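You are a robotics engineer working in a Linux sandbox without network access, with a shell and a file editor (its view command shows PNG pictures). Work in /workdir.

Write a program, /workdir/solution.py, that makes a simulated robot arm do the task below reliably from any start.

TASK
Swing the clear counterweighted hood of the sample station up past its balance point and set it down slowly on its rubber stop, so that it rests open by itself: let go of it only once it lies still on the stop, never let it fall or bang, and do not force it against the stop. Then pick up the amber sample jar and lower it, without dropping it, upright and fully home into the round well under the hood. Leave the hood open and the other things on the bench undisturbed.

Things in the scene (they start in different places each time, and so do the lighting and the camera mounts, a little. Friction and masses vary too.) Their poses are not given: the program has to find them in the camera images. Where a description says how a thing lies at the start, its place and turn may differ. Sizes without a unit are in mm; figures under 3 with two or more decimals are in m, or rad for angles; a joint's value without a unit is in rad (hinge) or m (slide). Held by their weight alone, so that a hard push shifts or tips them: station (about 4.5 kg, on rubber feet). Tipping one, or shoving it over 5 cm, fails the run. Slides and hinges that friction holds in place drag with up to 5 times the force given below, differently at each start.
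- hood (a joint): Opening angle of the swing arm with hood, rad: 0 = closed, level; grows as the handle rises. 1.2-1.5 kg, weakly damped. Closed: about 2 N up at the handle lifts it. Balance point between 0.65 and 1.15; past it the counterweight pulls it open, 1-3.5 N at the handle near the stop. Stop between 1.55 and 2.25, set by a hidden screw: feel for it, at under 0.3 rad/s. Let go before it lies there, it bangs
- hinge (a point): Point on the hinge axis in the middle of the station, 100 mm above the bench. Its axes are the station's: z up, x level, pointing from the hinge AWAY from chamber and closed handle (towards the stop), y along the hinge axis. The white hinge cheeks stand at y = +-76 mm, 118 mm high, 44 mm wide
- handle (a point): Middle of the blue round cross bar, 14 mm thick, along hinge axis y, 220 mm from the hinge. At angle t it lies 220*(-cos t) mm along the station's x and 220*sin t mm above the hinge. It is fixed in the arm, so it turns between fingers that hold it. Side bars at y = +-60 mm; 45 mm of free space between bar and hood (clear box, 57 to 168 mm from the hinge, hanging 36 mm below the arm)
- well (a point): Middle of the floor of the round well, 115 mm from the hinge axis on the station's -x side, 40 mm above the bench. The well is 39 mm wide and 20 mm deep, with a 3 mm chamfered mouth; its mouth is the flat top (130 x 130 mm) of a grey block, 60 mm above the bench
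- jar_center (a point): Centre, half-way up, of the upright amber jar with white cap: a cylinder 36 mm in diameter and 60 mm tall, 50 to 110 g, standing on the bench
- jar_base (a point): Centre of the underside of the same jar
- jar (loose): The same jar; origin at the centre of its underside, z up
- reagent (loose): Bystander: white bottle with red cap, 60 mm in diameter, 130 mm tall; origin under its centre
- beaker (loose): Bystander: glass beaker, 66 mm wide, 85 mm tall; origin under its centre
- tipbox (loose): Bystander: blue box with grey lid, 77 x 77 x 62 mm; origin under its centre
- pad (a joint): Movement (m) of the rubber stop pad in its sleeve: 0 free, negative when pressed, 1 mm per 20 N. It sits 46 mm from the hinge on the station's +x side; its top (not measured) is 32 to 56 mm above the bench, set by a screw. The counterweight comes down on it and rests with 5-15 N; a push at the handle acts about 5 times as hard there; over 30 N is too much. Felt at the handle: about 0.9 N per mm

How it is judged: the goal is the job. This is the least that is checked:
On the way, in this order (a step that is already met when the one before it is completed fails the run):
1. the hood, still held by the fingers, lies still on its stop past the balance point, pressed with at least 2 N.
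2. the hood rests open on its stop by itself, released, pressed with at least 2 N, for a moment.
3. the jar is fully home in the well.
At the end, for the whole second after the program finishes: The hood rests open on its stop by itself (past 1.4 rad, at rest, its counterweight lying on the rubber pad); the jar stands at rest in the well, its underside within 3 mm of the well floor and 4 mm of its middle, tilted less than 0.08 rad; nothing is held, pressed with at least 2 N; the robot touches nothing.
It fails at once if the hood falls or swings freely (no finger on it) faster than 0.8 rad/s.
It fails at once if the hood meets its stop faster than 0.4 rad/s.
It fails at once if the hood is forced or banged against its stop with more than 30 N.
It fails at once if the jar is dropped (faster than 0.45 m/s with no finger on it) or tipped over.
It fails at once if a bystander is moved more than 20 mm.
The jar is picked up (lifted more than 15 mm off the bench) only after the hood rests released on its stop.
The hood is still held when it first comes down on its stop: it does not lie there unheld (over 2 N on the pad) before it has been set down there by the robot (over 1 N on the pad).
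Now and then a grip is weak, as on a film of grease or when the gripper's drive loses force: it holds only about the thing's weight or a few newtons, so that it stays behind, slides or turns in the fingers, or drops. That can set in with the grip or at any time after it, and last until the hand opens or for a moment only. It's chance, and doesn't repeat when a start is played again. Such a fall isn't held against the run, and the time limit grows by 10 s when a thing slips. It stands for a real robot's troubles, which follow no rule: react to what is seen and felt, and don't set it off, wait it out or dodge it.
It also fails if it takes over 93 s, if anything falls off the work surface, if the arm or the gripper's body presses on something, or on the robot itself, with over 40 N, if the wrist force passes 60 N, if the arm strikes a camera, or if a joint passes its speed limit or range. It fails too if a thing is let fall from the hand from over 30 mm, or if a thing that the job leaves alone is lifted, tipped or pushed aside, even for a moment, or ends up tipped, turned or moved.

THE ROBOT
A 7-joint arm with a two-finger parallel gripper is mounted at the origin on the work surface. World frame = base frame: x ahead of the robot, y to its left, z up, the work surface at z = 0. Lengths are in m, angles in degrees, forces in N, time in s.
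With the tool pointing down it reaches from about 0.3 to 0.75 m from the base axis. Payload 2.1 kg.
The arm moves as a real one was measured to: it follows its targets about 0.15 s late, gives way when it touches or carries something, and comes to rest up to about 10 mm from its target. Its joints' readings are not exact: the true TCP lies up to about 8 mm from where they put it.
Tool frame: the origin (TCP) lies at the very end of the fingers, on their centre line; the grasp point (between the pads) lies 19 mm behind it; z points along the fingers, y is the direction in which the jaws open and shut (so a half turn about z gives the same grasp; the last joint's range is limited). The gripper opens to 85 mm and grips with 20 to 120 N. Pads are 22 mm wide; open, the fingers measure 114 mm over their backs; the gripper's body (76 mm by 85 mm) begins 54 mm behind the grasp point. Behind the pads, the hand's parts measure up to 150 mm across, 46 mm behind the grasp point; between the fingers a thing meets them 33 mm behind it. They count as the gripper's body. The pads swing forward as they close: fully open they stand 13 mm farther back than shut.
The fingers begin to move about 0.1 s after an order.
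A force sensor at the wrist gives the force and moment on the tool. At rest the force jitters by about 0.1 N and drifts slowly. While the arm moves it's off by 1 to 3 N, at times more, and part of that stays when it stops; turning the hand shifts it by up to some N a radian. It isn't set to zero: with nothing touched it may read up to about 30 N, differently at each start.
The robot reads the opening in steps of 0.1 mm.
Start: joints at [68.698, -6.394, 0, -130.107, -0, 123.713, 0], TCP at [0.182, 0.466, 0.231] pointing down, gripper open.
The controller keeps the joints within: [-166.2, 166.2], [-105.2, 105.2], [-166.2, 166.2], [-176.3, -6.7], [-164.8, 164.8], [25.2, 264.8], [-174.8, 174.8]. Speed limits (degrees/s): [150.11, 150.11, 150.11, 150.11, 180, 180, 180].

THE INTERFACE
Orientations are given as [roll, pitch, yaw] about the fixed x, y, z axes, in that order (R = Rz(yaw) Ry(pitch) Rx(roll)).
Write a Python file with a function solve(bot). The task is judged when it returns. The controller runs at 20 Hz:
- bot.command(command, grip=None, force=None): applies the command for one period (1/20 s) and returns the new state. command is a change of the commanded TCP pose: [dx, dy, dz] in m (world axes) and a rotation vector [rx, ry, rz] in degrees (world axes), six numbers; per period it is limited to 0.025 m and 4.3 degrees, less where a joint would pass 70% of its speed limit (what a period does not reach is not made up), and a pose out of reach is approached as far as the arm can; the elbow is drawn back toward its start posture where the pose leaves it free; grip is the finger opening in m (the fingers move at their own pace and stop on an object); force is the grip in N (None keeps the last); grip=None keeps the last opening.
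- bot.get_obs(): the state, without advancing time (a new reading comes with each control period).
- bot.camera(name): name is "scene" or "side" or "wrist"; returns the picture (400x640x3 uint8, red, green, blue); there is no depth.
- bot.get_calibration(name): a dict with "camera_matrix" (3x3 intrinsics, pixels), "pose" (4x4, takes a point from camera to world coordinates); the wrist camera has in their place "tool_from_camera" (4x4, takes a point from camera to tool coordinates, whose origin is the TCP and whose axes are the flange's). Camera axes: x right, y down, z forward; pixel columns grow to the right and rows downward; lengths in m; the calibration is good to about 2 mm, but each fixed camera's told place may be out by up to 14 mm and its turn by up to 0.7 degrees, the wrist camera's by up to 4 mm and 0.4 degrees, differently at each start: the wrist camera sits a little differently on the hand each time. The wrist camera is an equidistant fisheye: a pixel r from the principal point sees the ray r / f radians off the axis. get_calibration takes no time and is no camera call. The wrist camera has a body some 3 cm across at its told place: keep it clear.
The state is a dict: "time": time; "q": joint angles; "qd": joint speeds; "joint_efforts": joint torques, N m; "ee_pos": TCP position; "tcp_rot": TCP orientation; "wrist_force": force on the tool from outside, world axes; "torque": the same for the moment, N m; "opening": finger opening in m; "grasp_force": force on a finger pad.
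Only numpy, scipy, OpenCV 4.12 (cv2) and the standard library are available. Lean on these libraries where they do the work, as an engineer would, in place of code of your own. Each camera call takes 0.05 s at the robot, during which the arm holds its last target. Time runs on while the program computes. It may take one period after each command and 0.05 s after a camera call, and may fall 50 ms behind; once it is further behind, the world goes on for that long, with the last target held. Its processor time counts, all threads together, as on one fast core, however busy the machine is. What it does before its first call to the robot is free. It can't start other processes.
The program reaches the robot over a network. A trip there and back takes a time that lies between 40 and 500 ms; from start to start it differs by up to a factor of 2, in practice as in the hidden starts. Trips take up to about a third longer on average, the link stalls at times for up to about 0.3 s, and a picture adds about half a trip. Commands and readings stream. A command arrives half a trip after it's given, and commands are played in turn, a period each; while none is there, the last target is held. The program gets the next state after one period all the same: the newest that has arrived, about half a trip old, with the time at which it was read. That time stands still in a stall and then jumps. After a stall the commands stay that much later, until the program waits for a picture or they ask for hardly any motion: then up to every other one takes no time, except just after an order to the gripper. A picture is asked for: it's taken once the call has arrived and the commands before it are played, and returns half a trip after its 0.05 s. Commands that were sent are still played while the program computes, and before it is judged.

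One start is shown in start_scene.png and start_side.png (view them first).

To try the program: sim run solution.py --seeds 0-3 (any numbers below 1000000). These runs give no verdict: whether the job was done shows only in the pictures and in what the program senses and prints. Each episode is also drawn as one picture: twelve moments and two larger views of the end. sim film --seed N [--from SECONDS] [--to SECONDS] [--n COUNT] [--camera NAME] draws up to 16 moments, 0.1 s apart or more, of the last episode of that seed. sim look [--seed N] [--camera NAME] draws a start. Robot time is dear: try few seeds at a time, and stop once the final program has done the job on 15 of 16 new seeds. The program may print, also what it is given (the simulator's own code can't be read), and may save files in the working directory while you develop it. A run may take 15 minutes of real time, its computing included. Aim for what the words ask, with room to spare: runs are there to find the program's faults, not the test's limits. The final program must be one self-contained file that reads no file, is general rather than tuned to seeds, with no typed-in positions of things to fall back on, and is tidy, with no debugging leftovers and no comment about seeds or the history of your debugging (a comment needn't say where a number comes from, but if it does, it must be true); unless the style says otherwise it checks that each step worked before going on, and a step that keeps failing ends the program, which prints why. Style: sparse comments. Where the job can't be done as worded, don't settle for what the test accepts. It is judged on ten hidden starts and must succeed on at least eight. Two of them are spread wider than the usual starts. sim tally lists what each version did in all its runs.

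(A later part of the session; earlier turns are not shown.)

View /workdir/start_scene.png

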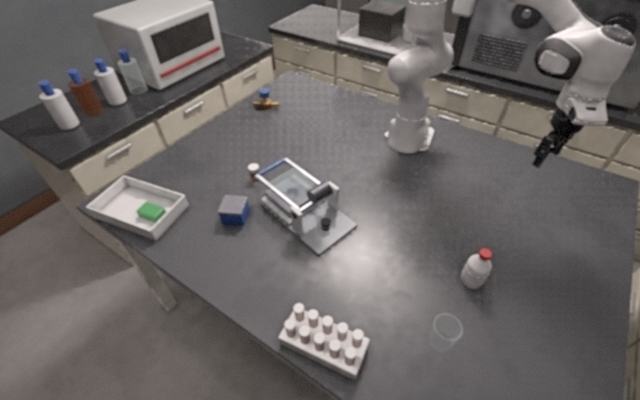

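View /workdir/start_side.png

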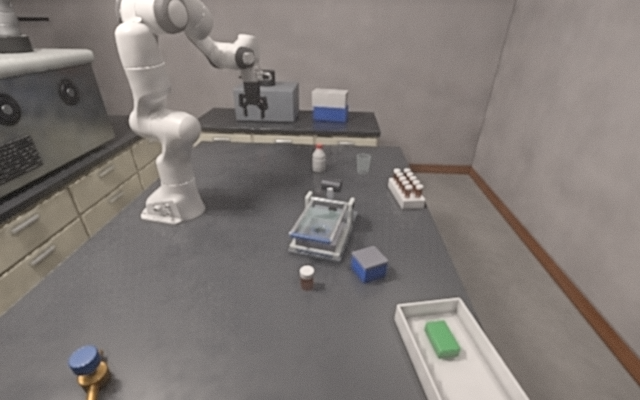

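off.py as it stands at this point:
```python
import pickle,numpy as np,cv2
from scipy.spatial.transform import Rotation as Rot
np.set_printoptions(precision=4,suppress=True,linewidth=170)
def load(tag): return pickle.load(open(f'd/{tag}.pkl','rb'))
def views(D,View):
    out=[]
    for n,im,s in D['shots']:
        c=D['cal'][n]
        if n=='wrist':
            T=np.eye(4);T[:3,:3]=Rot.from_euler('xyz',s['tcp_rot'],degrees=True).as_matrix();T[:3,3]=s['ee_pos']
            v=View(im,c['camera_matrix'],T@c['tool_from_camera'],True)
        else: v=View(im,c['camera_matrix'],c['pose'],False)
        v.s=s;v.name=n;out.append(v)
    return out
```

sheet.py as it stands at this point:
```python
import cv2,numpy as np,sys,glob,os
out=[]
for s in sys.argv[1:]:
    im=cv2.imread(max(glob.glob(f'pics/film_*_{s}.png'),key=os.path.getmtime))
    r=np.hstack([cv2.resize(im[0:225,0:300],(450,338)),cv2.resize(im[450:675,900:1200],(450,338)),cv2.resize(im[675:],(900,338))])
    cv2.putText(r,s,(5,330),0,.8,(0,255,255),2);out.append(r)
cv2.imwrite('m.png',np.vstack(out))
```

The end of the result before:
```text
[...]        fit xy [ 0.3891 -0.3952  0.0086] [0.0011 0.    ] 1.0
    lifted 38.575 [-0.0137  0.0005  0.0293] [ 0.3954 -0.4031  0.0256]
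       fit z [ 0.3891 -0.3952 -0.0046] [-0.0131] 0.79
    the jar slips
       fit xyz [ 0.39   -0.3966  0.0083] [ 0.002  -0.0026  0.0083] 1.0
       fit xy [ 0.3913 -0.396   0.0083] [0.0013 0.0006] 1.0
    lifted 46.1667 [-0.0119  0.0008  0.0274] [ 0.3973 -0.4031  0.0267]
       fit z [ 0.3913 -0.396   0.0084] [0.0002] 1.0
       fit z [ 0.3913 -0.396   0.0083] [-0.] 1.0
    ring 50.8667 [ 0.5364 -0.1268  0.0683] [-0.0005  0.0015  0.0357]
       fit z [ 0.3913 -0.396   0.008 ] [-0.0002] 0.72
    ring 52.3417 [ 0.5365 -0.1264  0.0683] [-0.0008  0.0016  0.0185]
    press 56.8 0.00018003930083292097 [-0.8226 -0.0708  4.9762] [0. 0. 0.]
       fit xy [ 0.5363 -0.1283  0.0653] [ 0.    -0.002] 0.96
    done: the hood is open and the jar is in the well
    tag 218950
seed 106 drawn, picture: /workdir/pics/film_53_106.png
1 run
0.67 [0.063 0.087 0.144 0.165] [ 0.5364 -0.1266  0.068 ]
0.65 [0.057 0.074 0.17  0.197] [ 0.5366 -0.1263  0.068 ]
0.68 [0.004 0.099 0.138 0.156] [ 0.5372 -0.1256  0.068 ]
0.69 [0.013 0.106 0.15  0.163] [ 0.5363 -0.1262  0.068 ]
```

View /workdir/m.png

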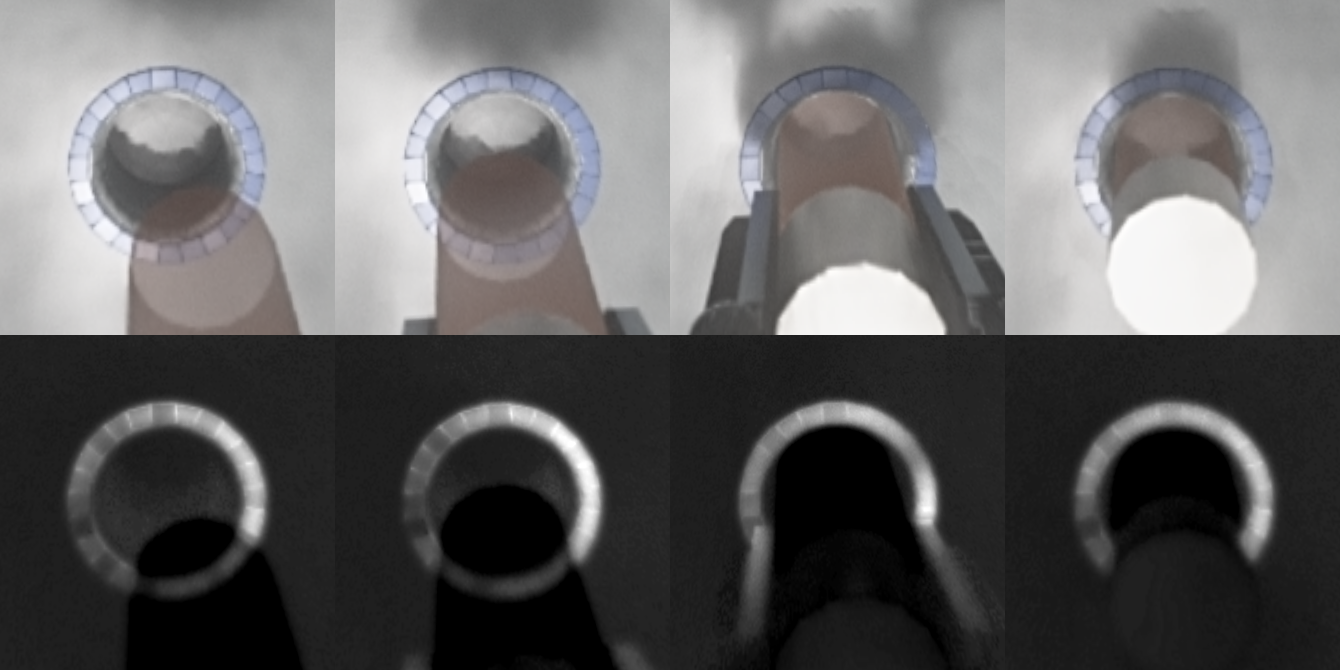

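```bash
cd /workdir && python3 -c "
from off import *
L=load('218950')['log'];print([(round(o['time'],1),round(o['grasp_force'])) for c,g,o in L if 36<o['time']<47][::8])"
md5sum solution.py; sim run solution.py --seeds 112-115 | tee -a final.log; python3 sheet.py 112 113 114 115
```

View /workdir/m.png

```text
[(36.0, 0), (36.4, 0), (36.8, 0), (37.2, 18), (37.9, 1), (38.3, 1), (38.9, 1), (39.3, 0), (39.7, 0), (40.1, 0), (40.5, 0), (41.0, 0), (41.5, 0), (41.9, 0), (42.3, 0), (42.7, 0), (43.1, 0), (43.5, 0), (43.9, 0), (44.3, 0), (44.7, 0), (45.1, 60), (45.7, 60), (46.1, 60), (46.6, 60)]
35875937929de93bc098ebc5c41950eb  solution.py
seed 112: ran (58.64 s, 0.06 s of it while the program computed)
  peaks (forces smoothed over 0.04 s; joint_speed as a share of its limit): {'wrist_N': 8.95, 'joint_speed': 0.48}
  printed:
    done: the hood is open and the jar is in the well
seed 113: ran (55.48 s, 0.06 s of it while the program computed)
  peaks (forces smoothed over 0.04 s; joint_speed as a share of its limit): {'wrist_N': 8.73, 'joint_speed': 0.5}
  printed:
    done: the hood is open and the jar is in the well
seed 114: ran (52.71 s, 0.07 s of it while the program computed)
  peaks (forces smoothed over 0.04 s; joint_speed as a share of its limit): {'wrist_N': 11.33, 'joint_speed': 0.47}
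  printed:
    done: the hood is open and the jar is in the well
seed 115: ran (66.07 s, 0.07 s of it while the program computed)
  peaks (forces smoothed over 0.04 s; joint_speed as a share of its limit): {'wrist_N': 7.58, 'joint_speed': 0.52}
  printed:
    done: the hood is open and the jar is in the well
seed 112 drawn, picture: /workdir/pics/film_57_112.png
seed 113 drawn, picture: /workdir/pics/film_57_113.png
seed 114 drawn, picture: /workdir/pics/film_57_114.png
seed 115 drawn, picture: /workdir/pics/film_57_115.png
4 run
```

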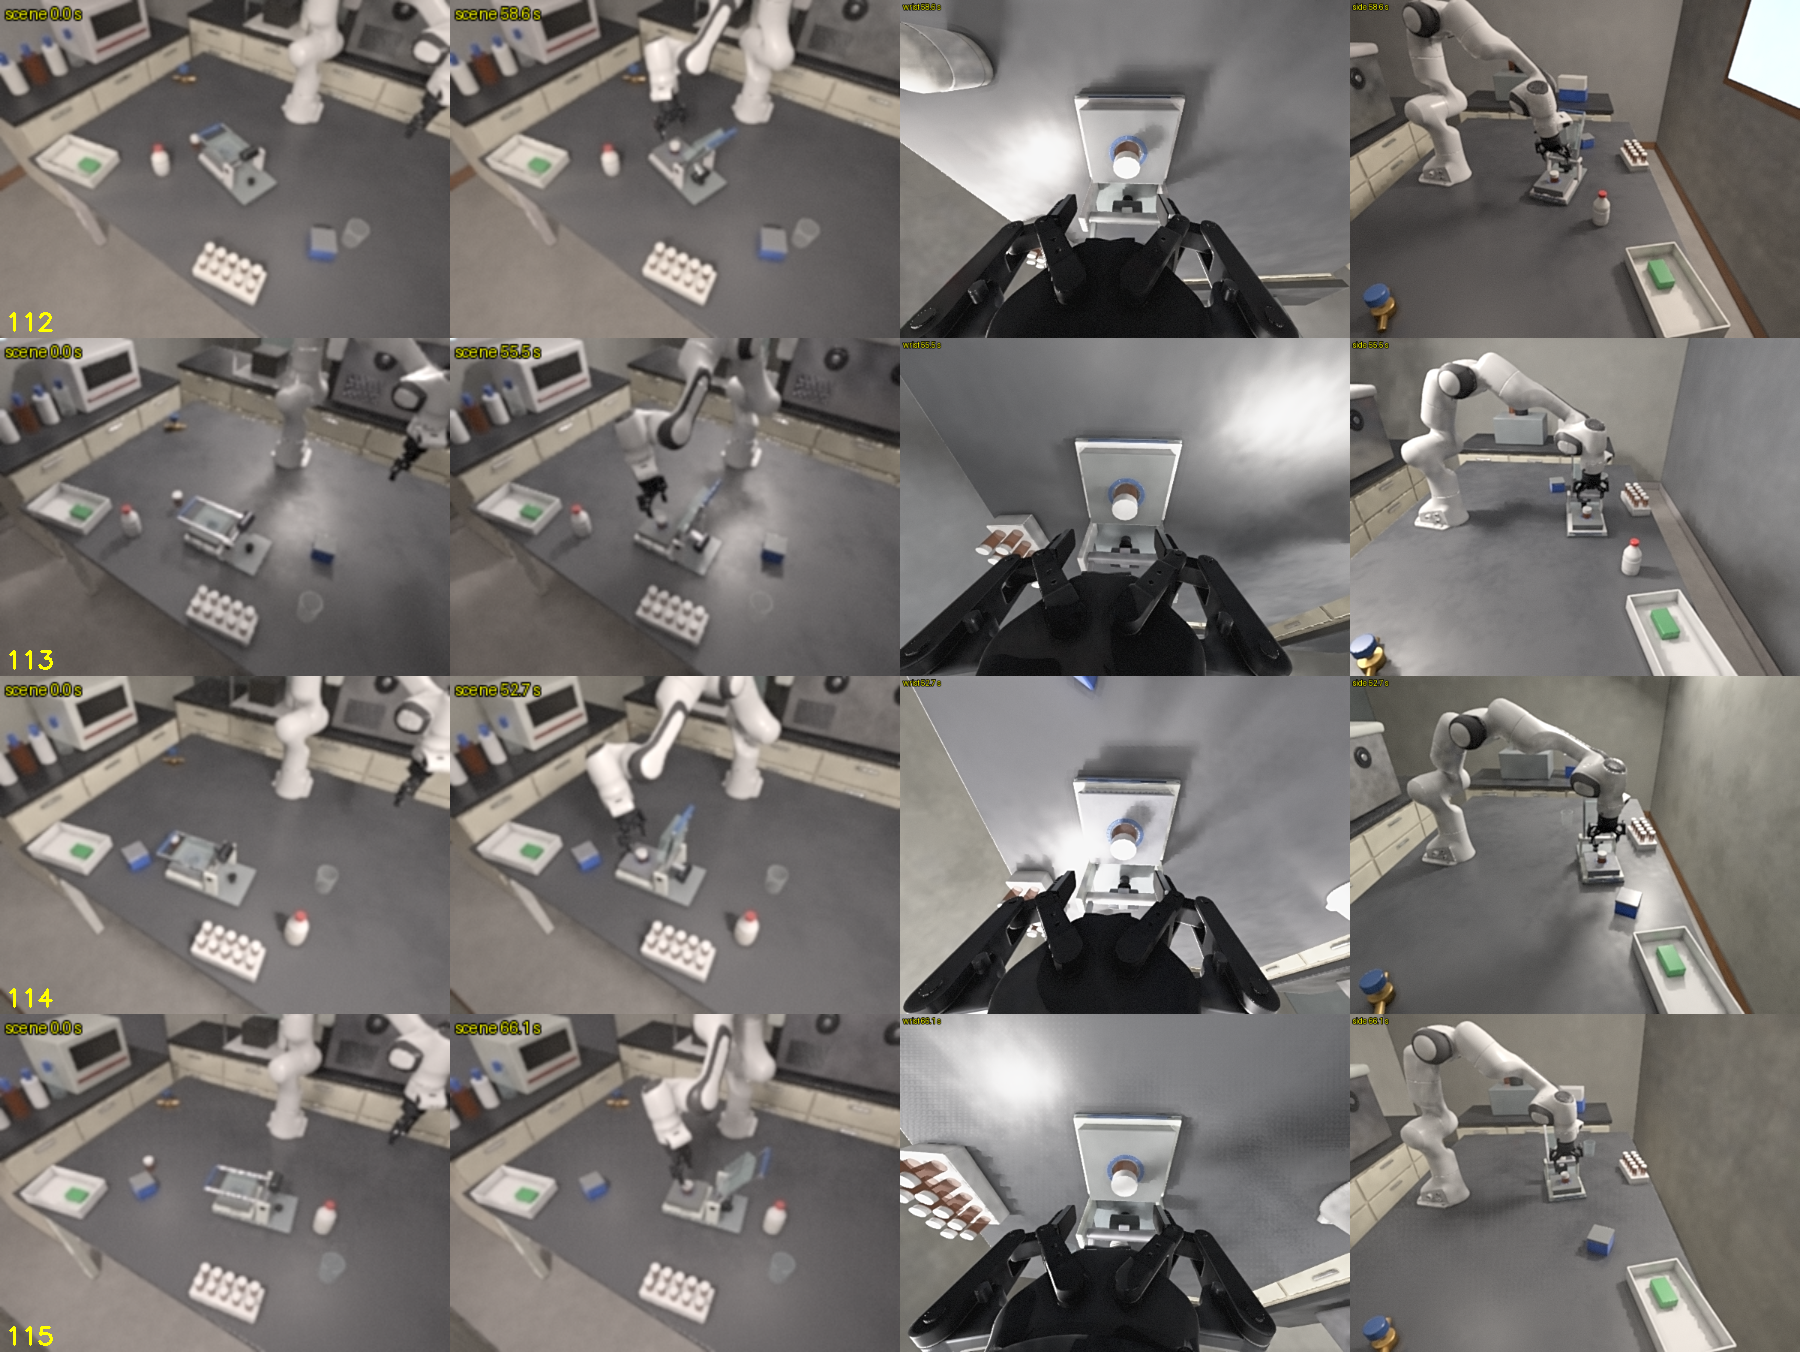

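```bash
cd /workdir && sim run solution.py --seeds 116-119 | tee -a final.log; python3 sheet.py 116 117 118 119
```

View /workdir/m.png

```text
seed 116: ran (53.63 s, 0.07 s of it while the program computed)
  peaks (forces smoothed over 0.04 s; joint_speed as a share of its limit): {'wrist_N': 7.48, 'joint_speed': 0.5}
  printed:
    done: the hood is open and the jar is in the well
seed 117: ran (54.3 s, 0.05 s of it while the program computed)
  peaks (forces smoothed over 0.04 s; joint_speed as a share of its limit): {'wrist_N': 7.79, 'joint_speed': 0.48}
  printed:
    done: the hood is open and the jar is in the well
seed 118: ran (56.87 s, 0.07 s of it while the program computed)
  peaks (forces smoothed over 0.04 s; joint_speed as a share of its limit): {'wrist_N': 11.57, 'joint_speed': 0.47}
  printed:
    done: the hood is open and the jar is in the well
seed 119: ran (49.94 s, 0.06 s of it while the program computed)
  peaks (forces smoothed over 0.04 s; joint_speed as a share of its limit): {'wrist_N': 11.15, 'joint_speed': 0.4}
  printed:
    done: the hood is open and the jar is in the well
seed 116 drawn, picture: /workdir/pics/film_61_116.png
seed 117 drawn, picture: /workdir/pics/film_61_117.png
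seed 118 drawn, picture: /workdir/pics/film_61_118.png
seed 119 drawn, picture: /workdir/pics/film_61_119.png
4 run
```

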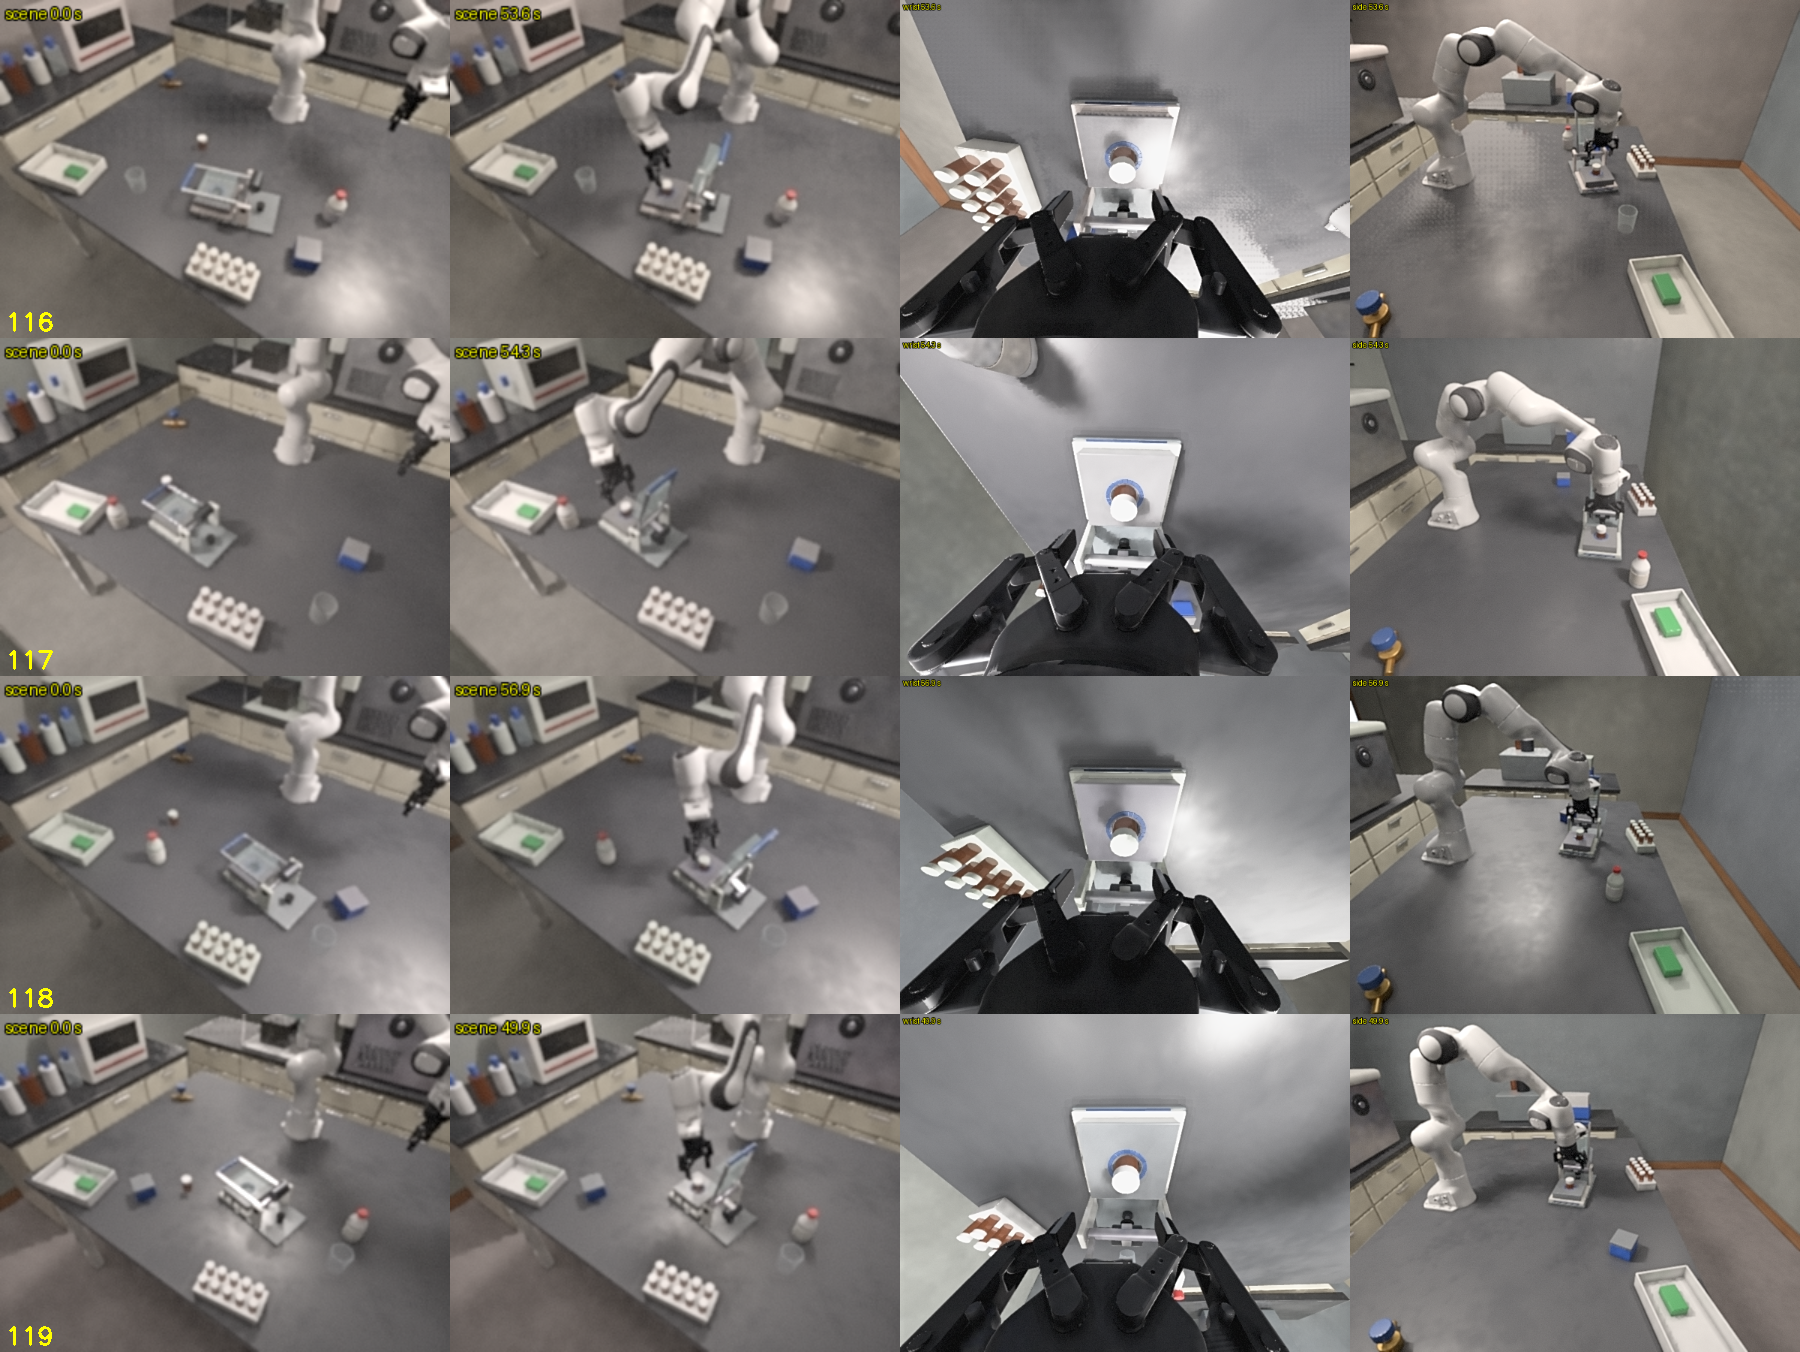

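```bash
cd /workdir && sim run solution.py --seeds 120-123 | tee -a final.log; python3 sheet.py 120 121 122 123; python3 - <<'E'
import cv2,numpy as np,glob,os
T=[]
for s in range(108,124):
    im=cv2.imread(max(glob.glob(f'pics/film_*_{s}.png'),key=os.path.getmtime))
    a,b=[cv2.cvtColor(x,cv2.COLOR_BGR2GRAY) for x in (im[0:225,0:300],im[450:675,900:1200])]
    o=cv2.resize(np.dstack([b,b,a])[60:215,20:280],None,fx=1.85,fy=1.85,interpolation=cv2.INTER_CUBIC)
    cv2.putText(o,str(s),(5,280),0,.8,(0,255,255),2);T.append(o)
cv2.imwrite('m2.png',np.vstack([np.hstack(T[i:i+4]) for i in range(0,16,4)]))
E
```

View /workdir/m.png

View /workdir/m2.png

```text
seed 120: ran (54.22 s, 0.06 s of it while the program computed)
  peaks (forces smoothed over 0.04 s; joint_speed as a share of its limit): {'wrist_N': 8.6, 'joint_speed': 0.51}
  printed:
    done: the hood is open and the jar is in the well
seed 121: ran (52.94 s, 0.07 s of it while the program computed)
  peaks (forces smoothed over 0.04 s; joint_speed as a share of its limit): {'wrist_N': 8.59, 'joint_speed': 0.44}
  printed:
    done: the hood is open and the jar is in the well
seed 122: ran (52.87 s, 0.08 s of it while the program computed)
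  peaks (forces smoothed over 0.04 s; joint_speed as a share of its limit): {'wrist_N': 8.4, 'joint_speed': 0.49}
  printed:
    done: the hood is open and the jar is in the well
seed 123: ran (60.43 s, 0.08 s of it while the program computed)
  peaks (forces smoothed over 0.04 s; joint_speed as a share of its limit): {'wrist_N': 12.91, 'joint_speed': 0.44}
  printed:
    done: the hood is open and the jar is in the well
seed 120 drawn, picture: /workdir/pics/film_65_120.png
seed 121 drawn, picture: /workdir/pics/film_65_121.png
seed 122 drawn, picture: /workdir/pics/film_65_122.png
seed 123 drawn, picture: /workdir/pics/film_65_123.png
4 run
```

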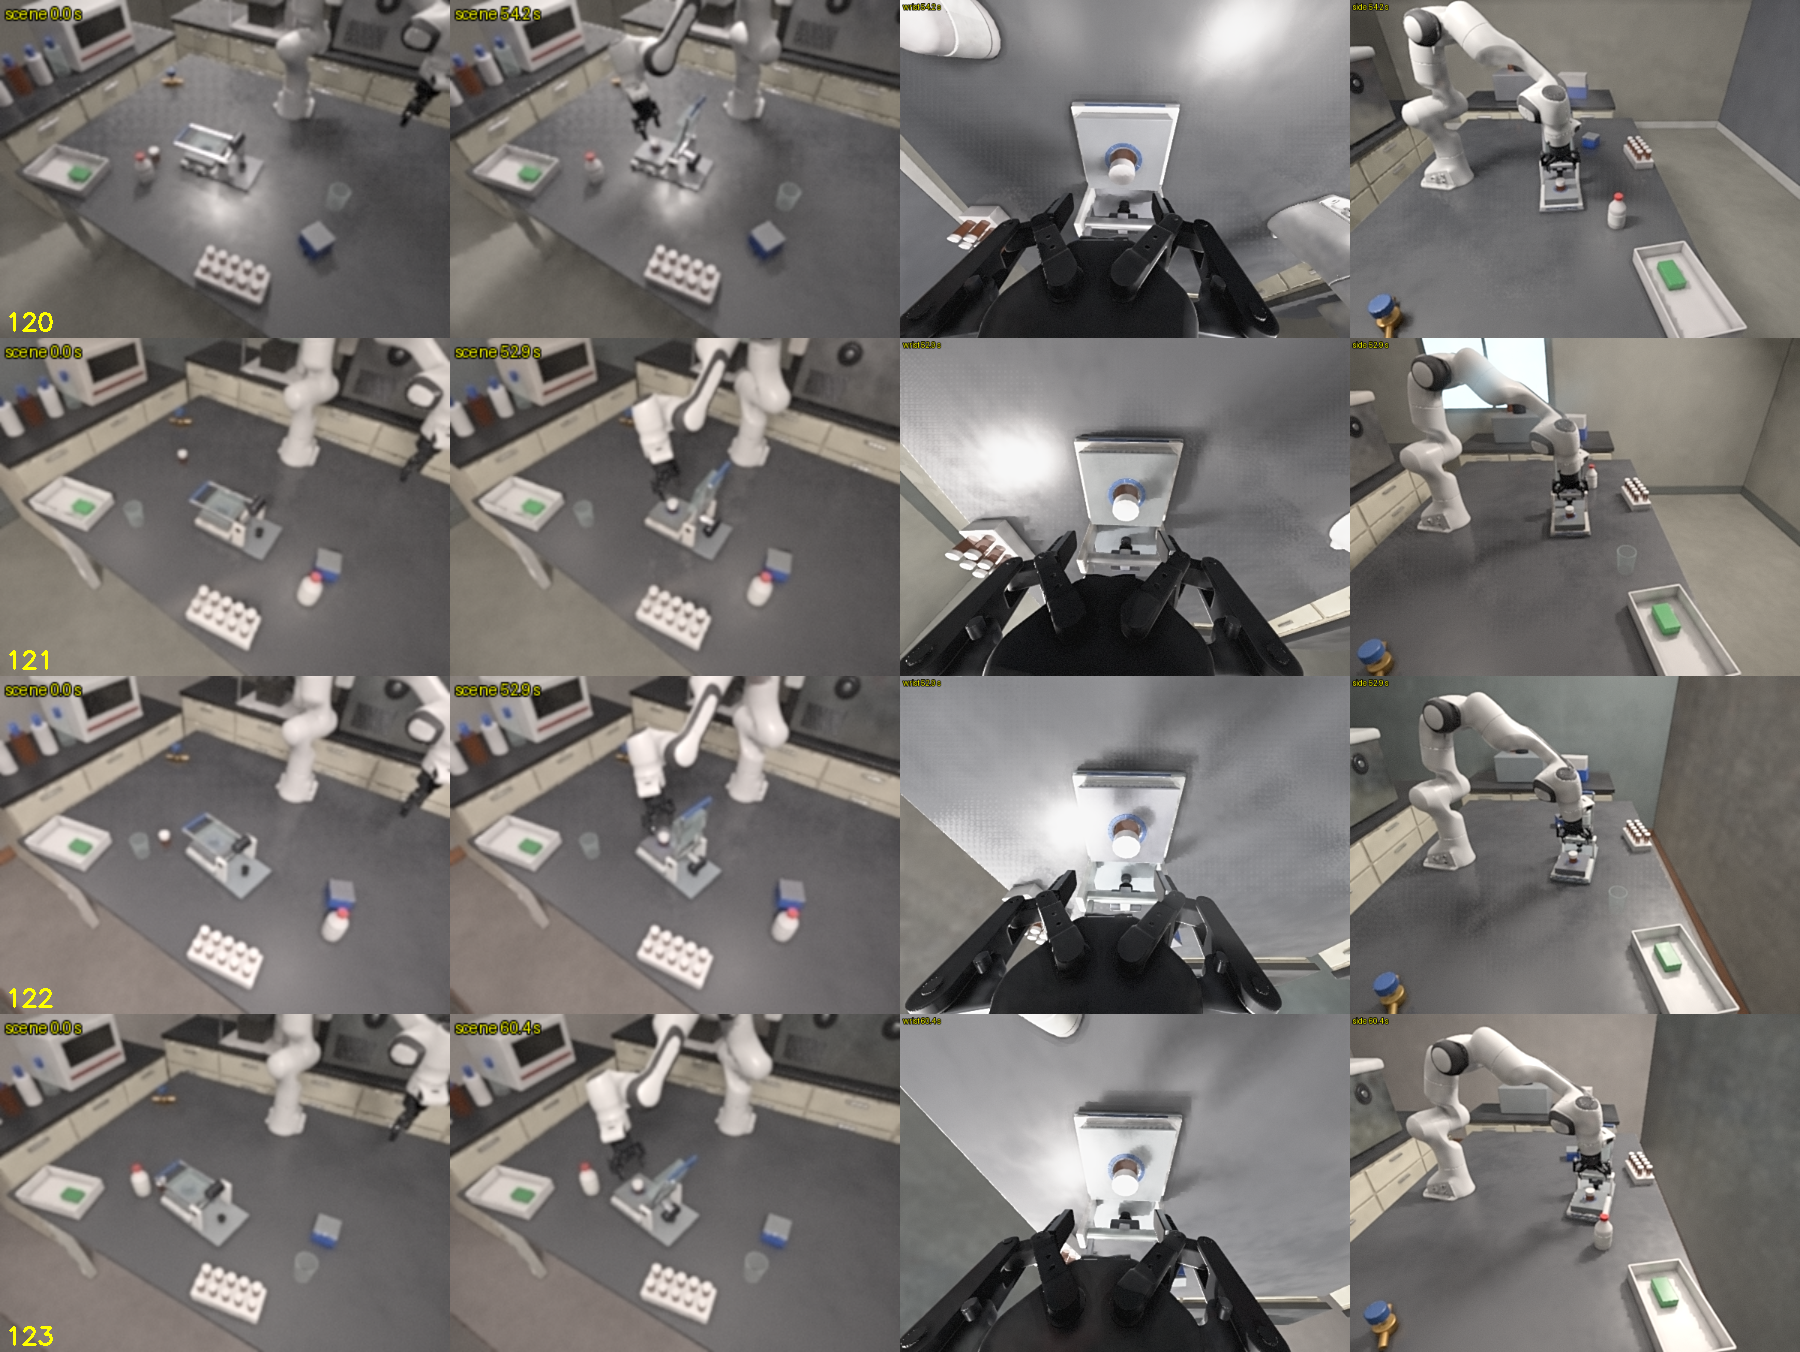

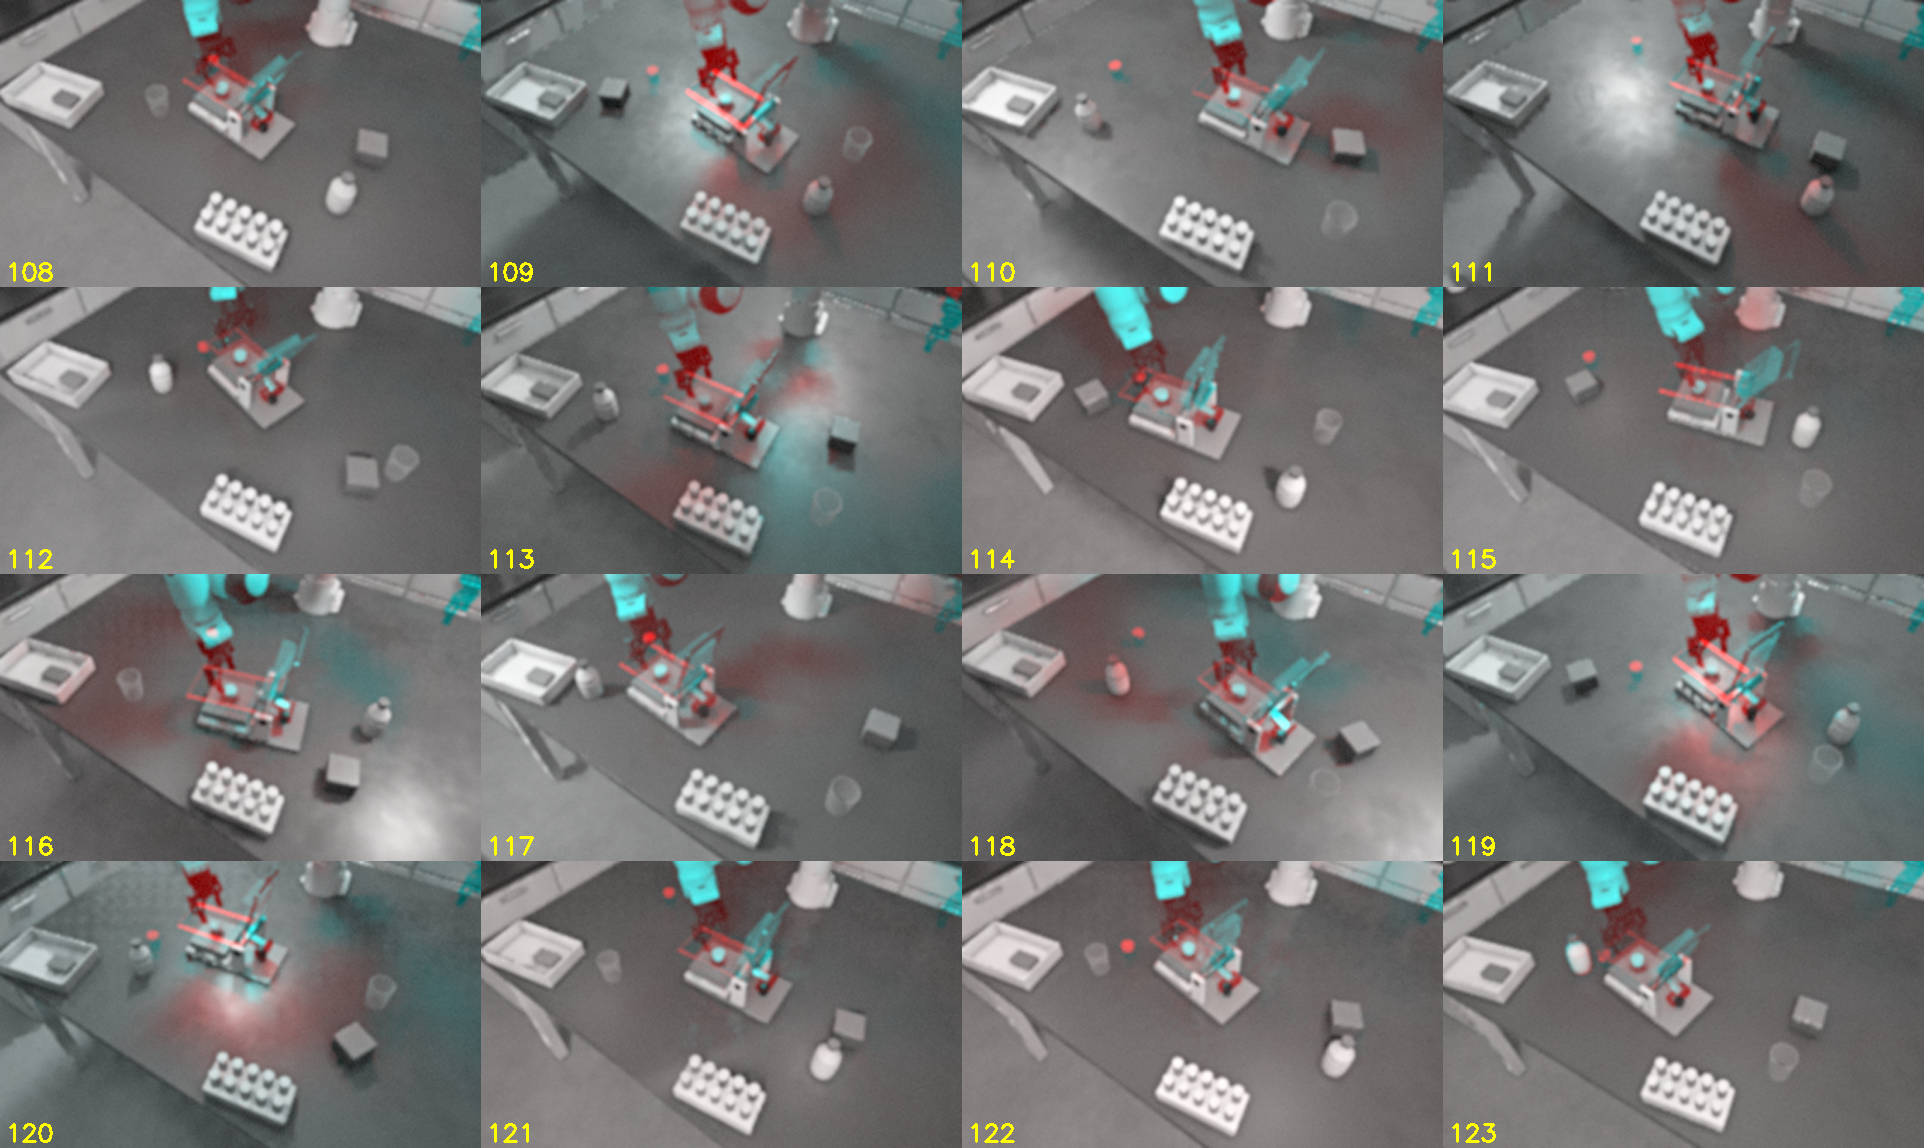

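```bash
cd /workdir && sim film --seed 123 --from 4 --to 13 --n 16 --camera side; sim film --seed 123 --from 34 --to 48 --n 16 --camera side; python3 - <<'E'
import cv2,numpy as np
im=cv2.imread('pics/film_65_123.png')
T=[cv2.resize(im[r*225+70:r*225+150,c*300+60:c*300+150],None,fx=4,fy=4,interpolation=cv2.INTER_CUBIC) for r in range(3) for c in range(4)]
for t in T: cv2.line(t,(135,150),(135,260),(0,255,0),1)
cv2.imwrite('m.png',np.vstack([np.hstack(T[i:i+4]) for i in (0,4,8)]))
E
```

View /workdir/m.png

```text
picture: /workdir/pics/part_3_123.png
picture: /workdir/pics/part_4_123.png
```

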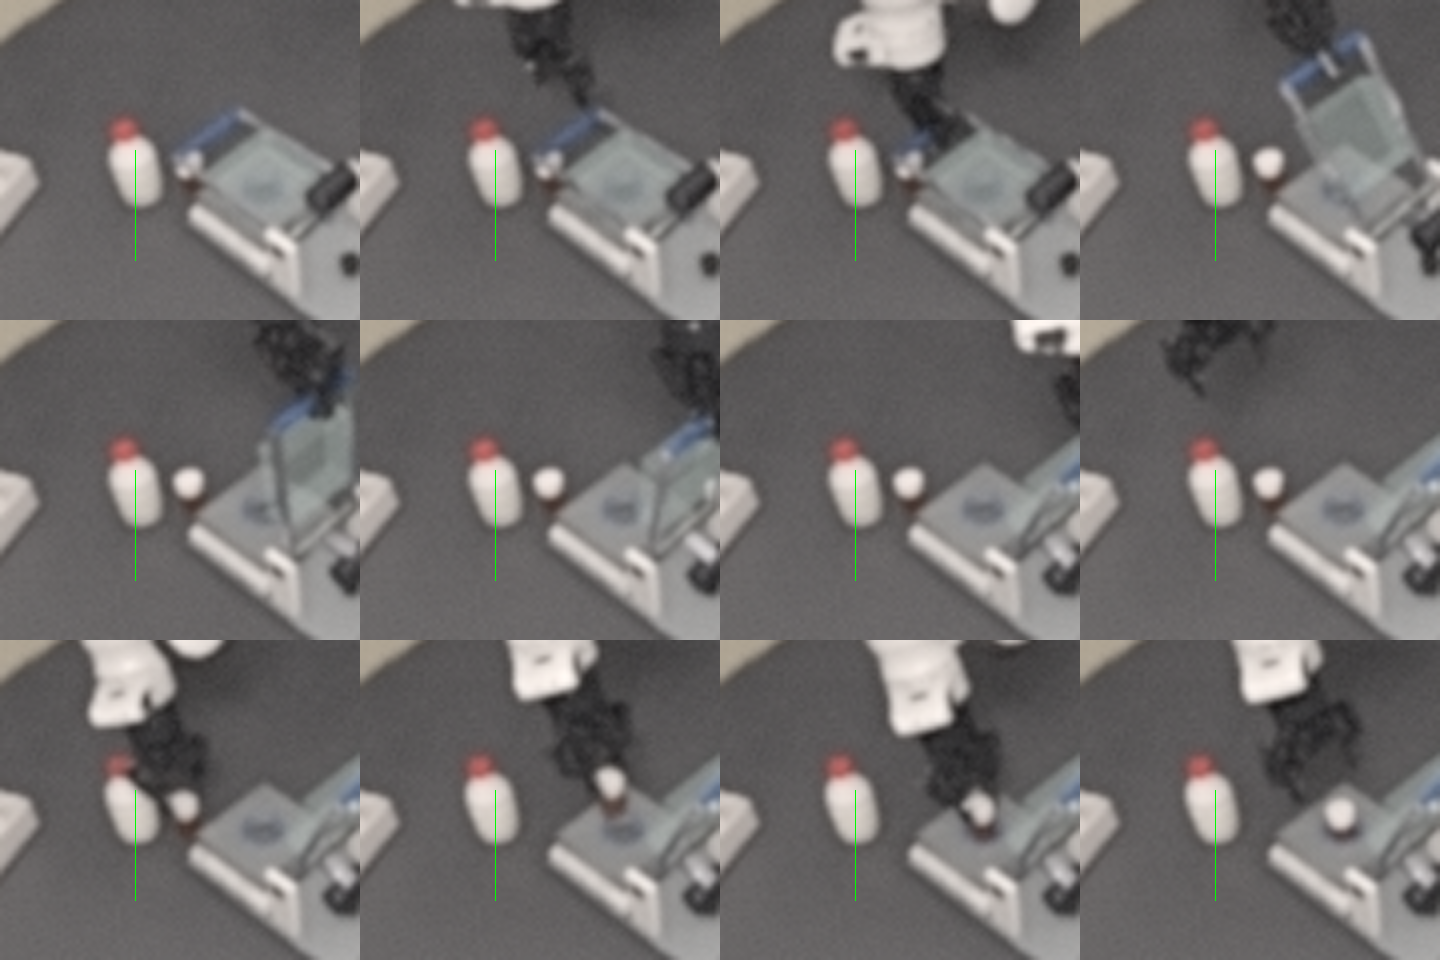

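View /workdir/pics/part_4_123.png

```bash
cd /workdir && md5sum solution.py; grep -nEi 'dbg|seed|open\(|pickle' solution.py; wc -l solution.py; sim tally | tail -30
```

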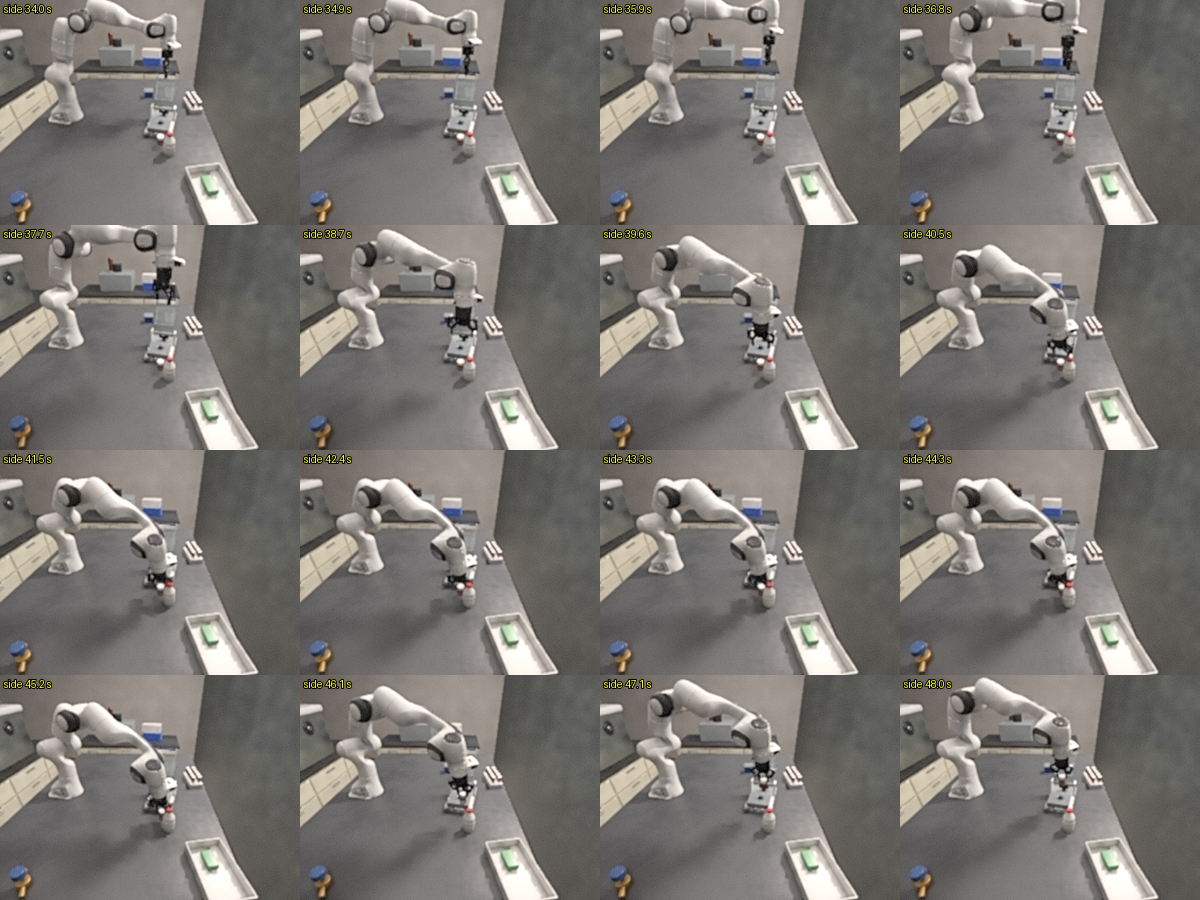

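```text
35875937929de93bc098ebc5c41950eb  solution.py
763 solution.py
versions 1-9: 30 runs
version 10, devinj.py: 1 runs, on seeds 26; peak wrist force 12 N, highest fall 0 mm, largest shift of a thing to be left alone 0 mm
version 11, devinj.py: 1 runs, on seeds 27; peak wrist force 11 N, highest fall 0 mm, largest shift of a thing to be left alone 64 mm
version 12, devinj.py: 1 runs, on seeds 28; peak wrist force 9 N, highest fall 62 mm, largest shift of a thing to be left alone 0 mm
version 13, devinj.py: 1 runs, on seeds 29; peak wrist force 10 N, highest fall 24 mm, largest shift of a thing to be left alone 0 mm
version 14, dev.py: 1 runs, on seeds 27; peak wrist force 8 N, highest fall 0 mm, largest shift of a thing to be left alone 0 mm
version 15, devinj.py: 1 runs, on seeds 30; peak wrist force 8 N, highest fall 0 mm, largest shift of a thing to be left alone 0 mm
version 16, devinj.py: 1 runs, on seeds 31; peak wrist force 10 N, highest fall 0 mm, largest shift of a thing to be left alone 0 mm
version 17, devinj.py: 1 runs, on seeds 32; peak wrist force 8 N, highest fall 0 mm, largest shift of a thing to be left alone 0 mm
version 18, solution.py: 8 runs, on seeds 100-107; peak wrist force 11 N, highest fall 0 mm, largest shift of a thing to be left alone 0 mm
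version 19, dev.py: 1 runs, on seeds 106; peak wrist force 9 N, highest fall 0 mm, largest shift of a thing to be left alone 0 mm
version 20, solution.py as it stands: 17 runs, on seeds 106,108-123; peak wrist force 13 N, highest fall 0 mm, largest shift of a thing to be left alone 10 mm
version 21, dev.py: 1 runs, on seeds 106; peak wrist force 9 N, highest fall 0 mm, largest shift of a thing to be left alone 0 mm
```

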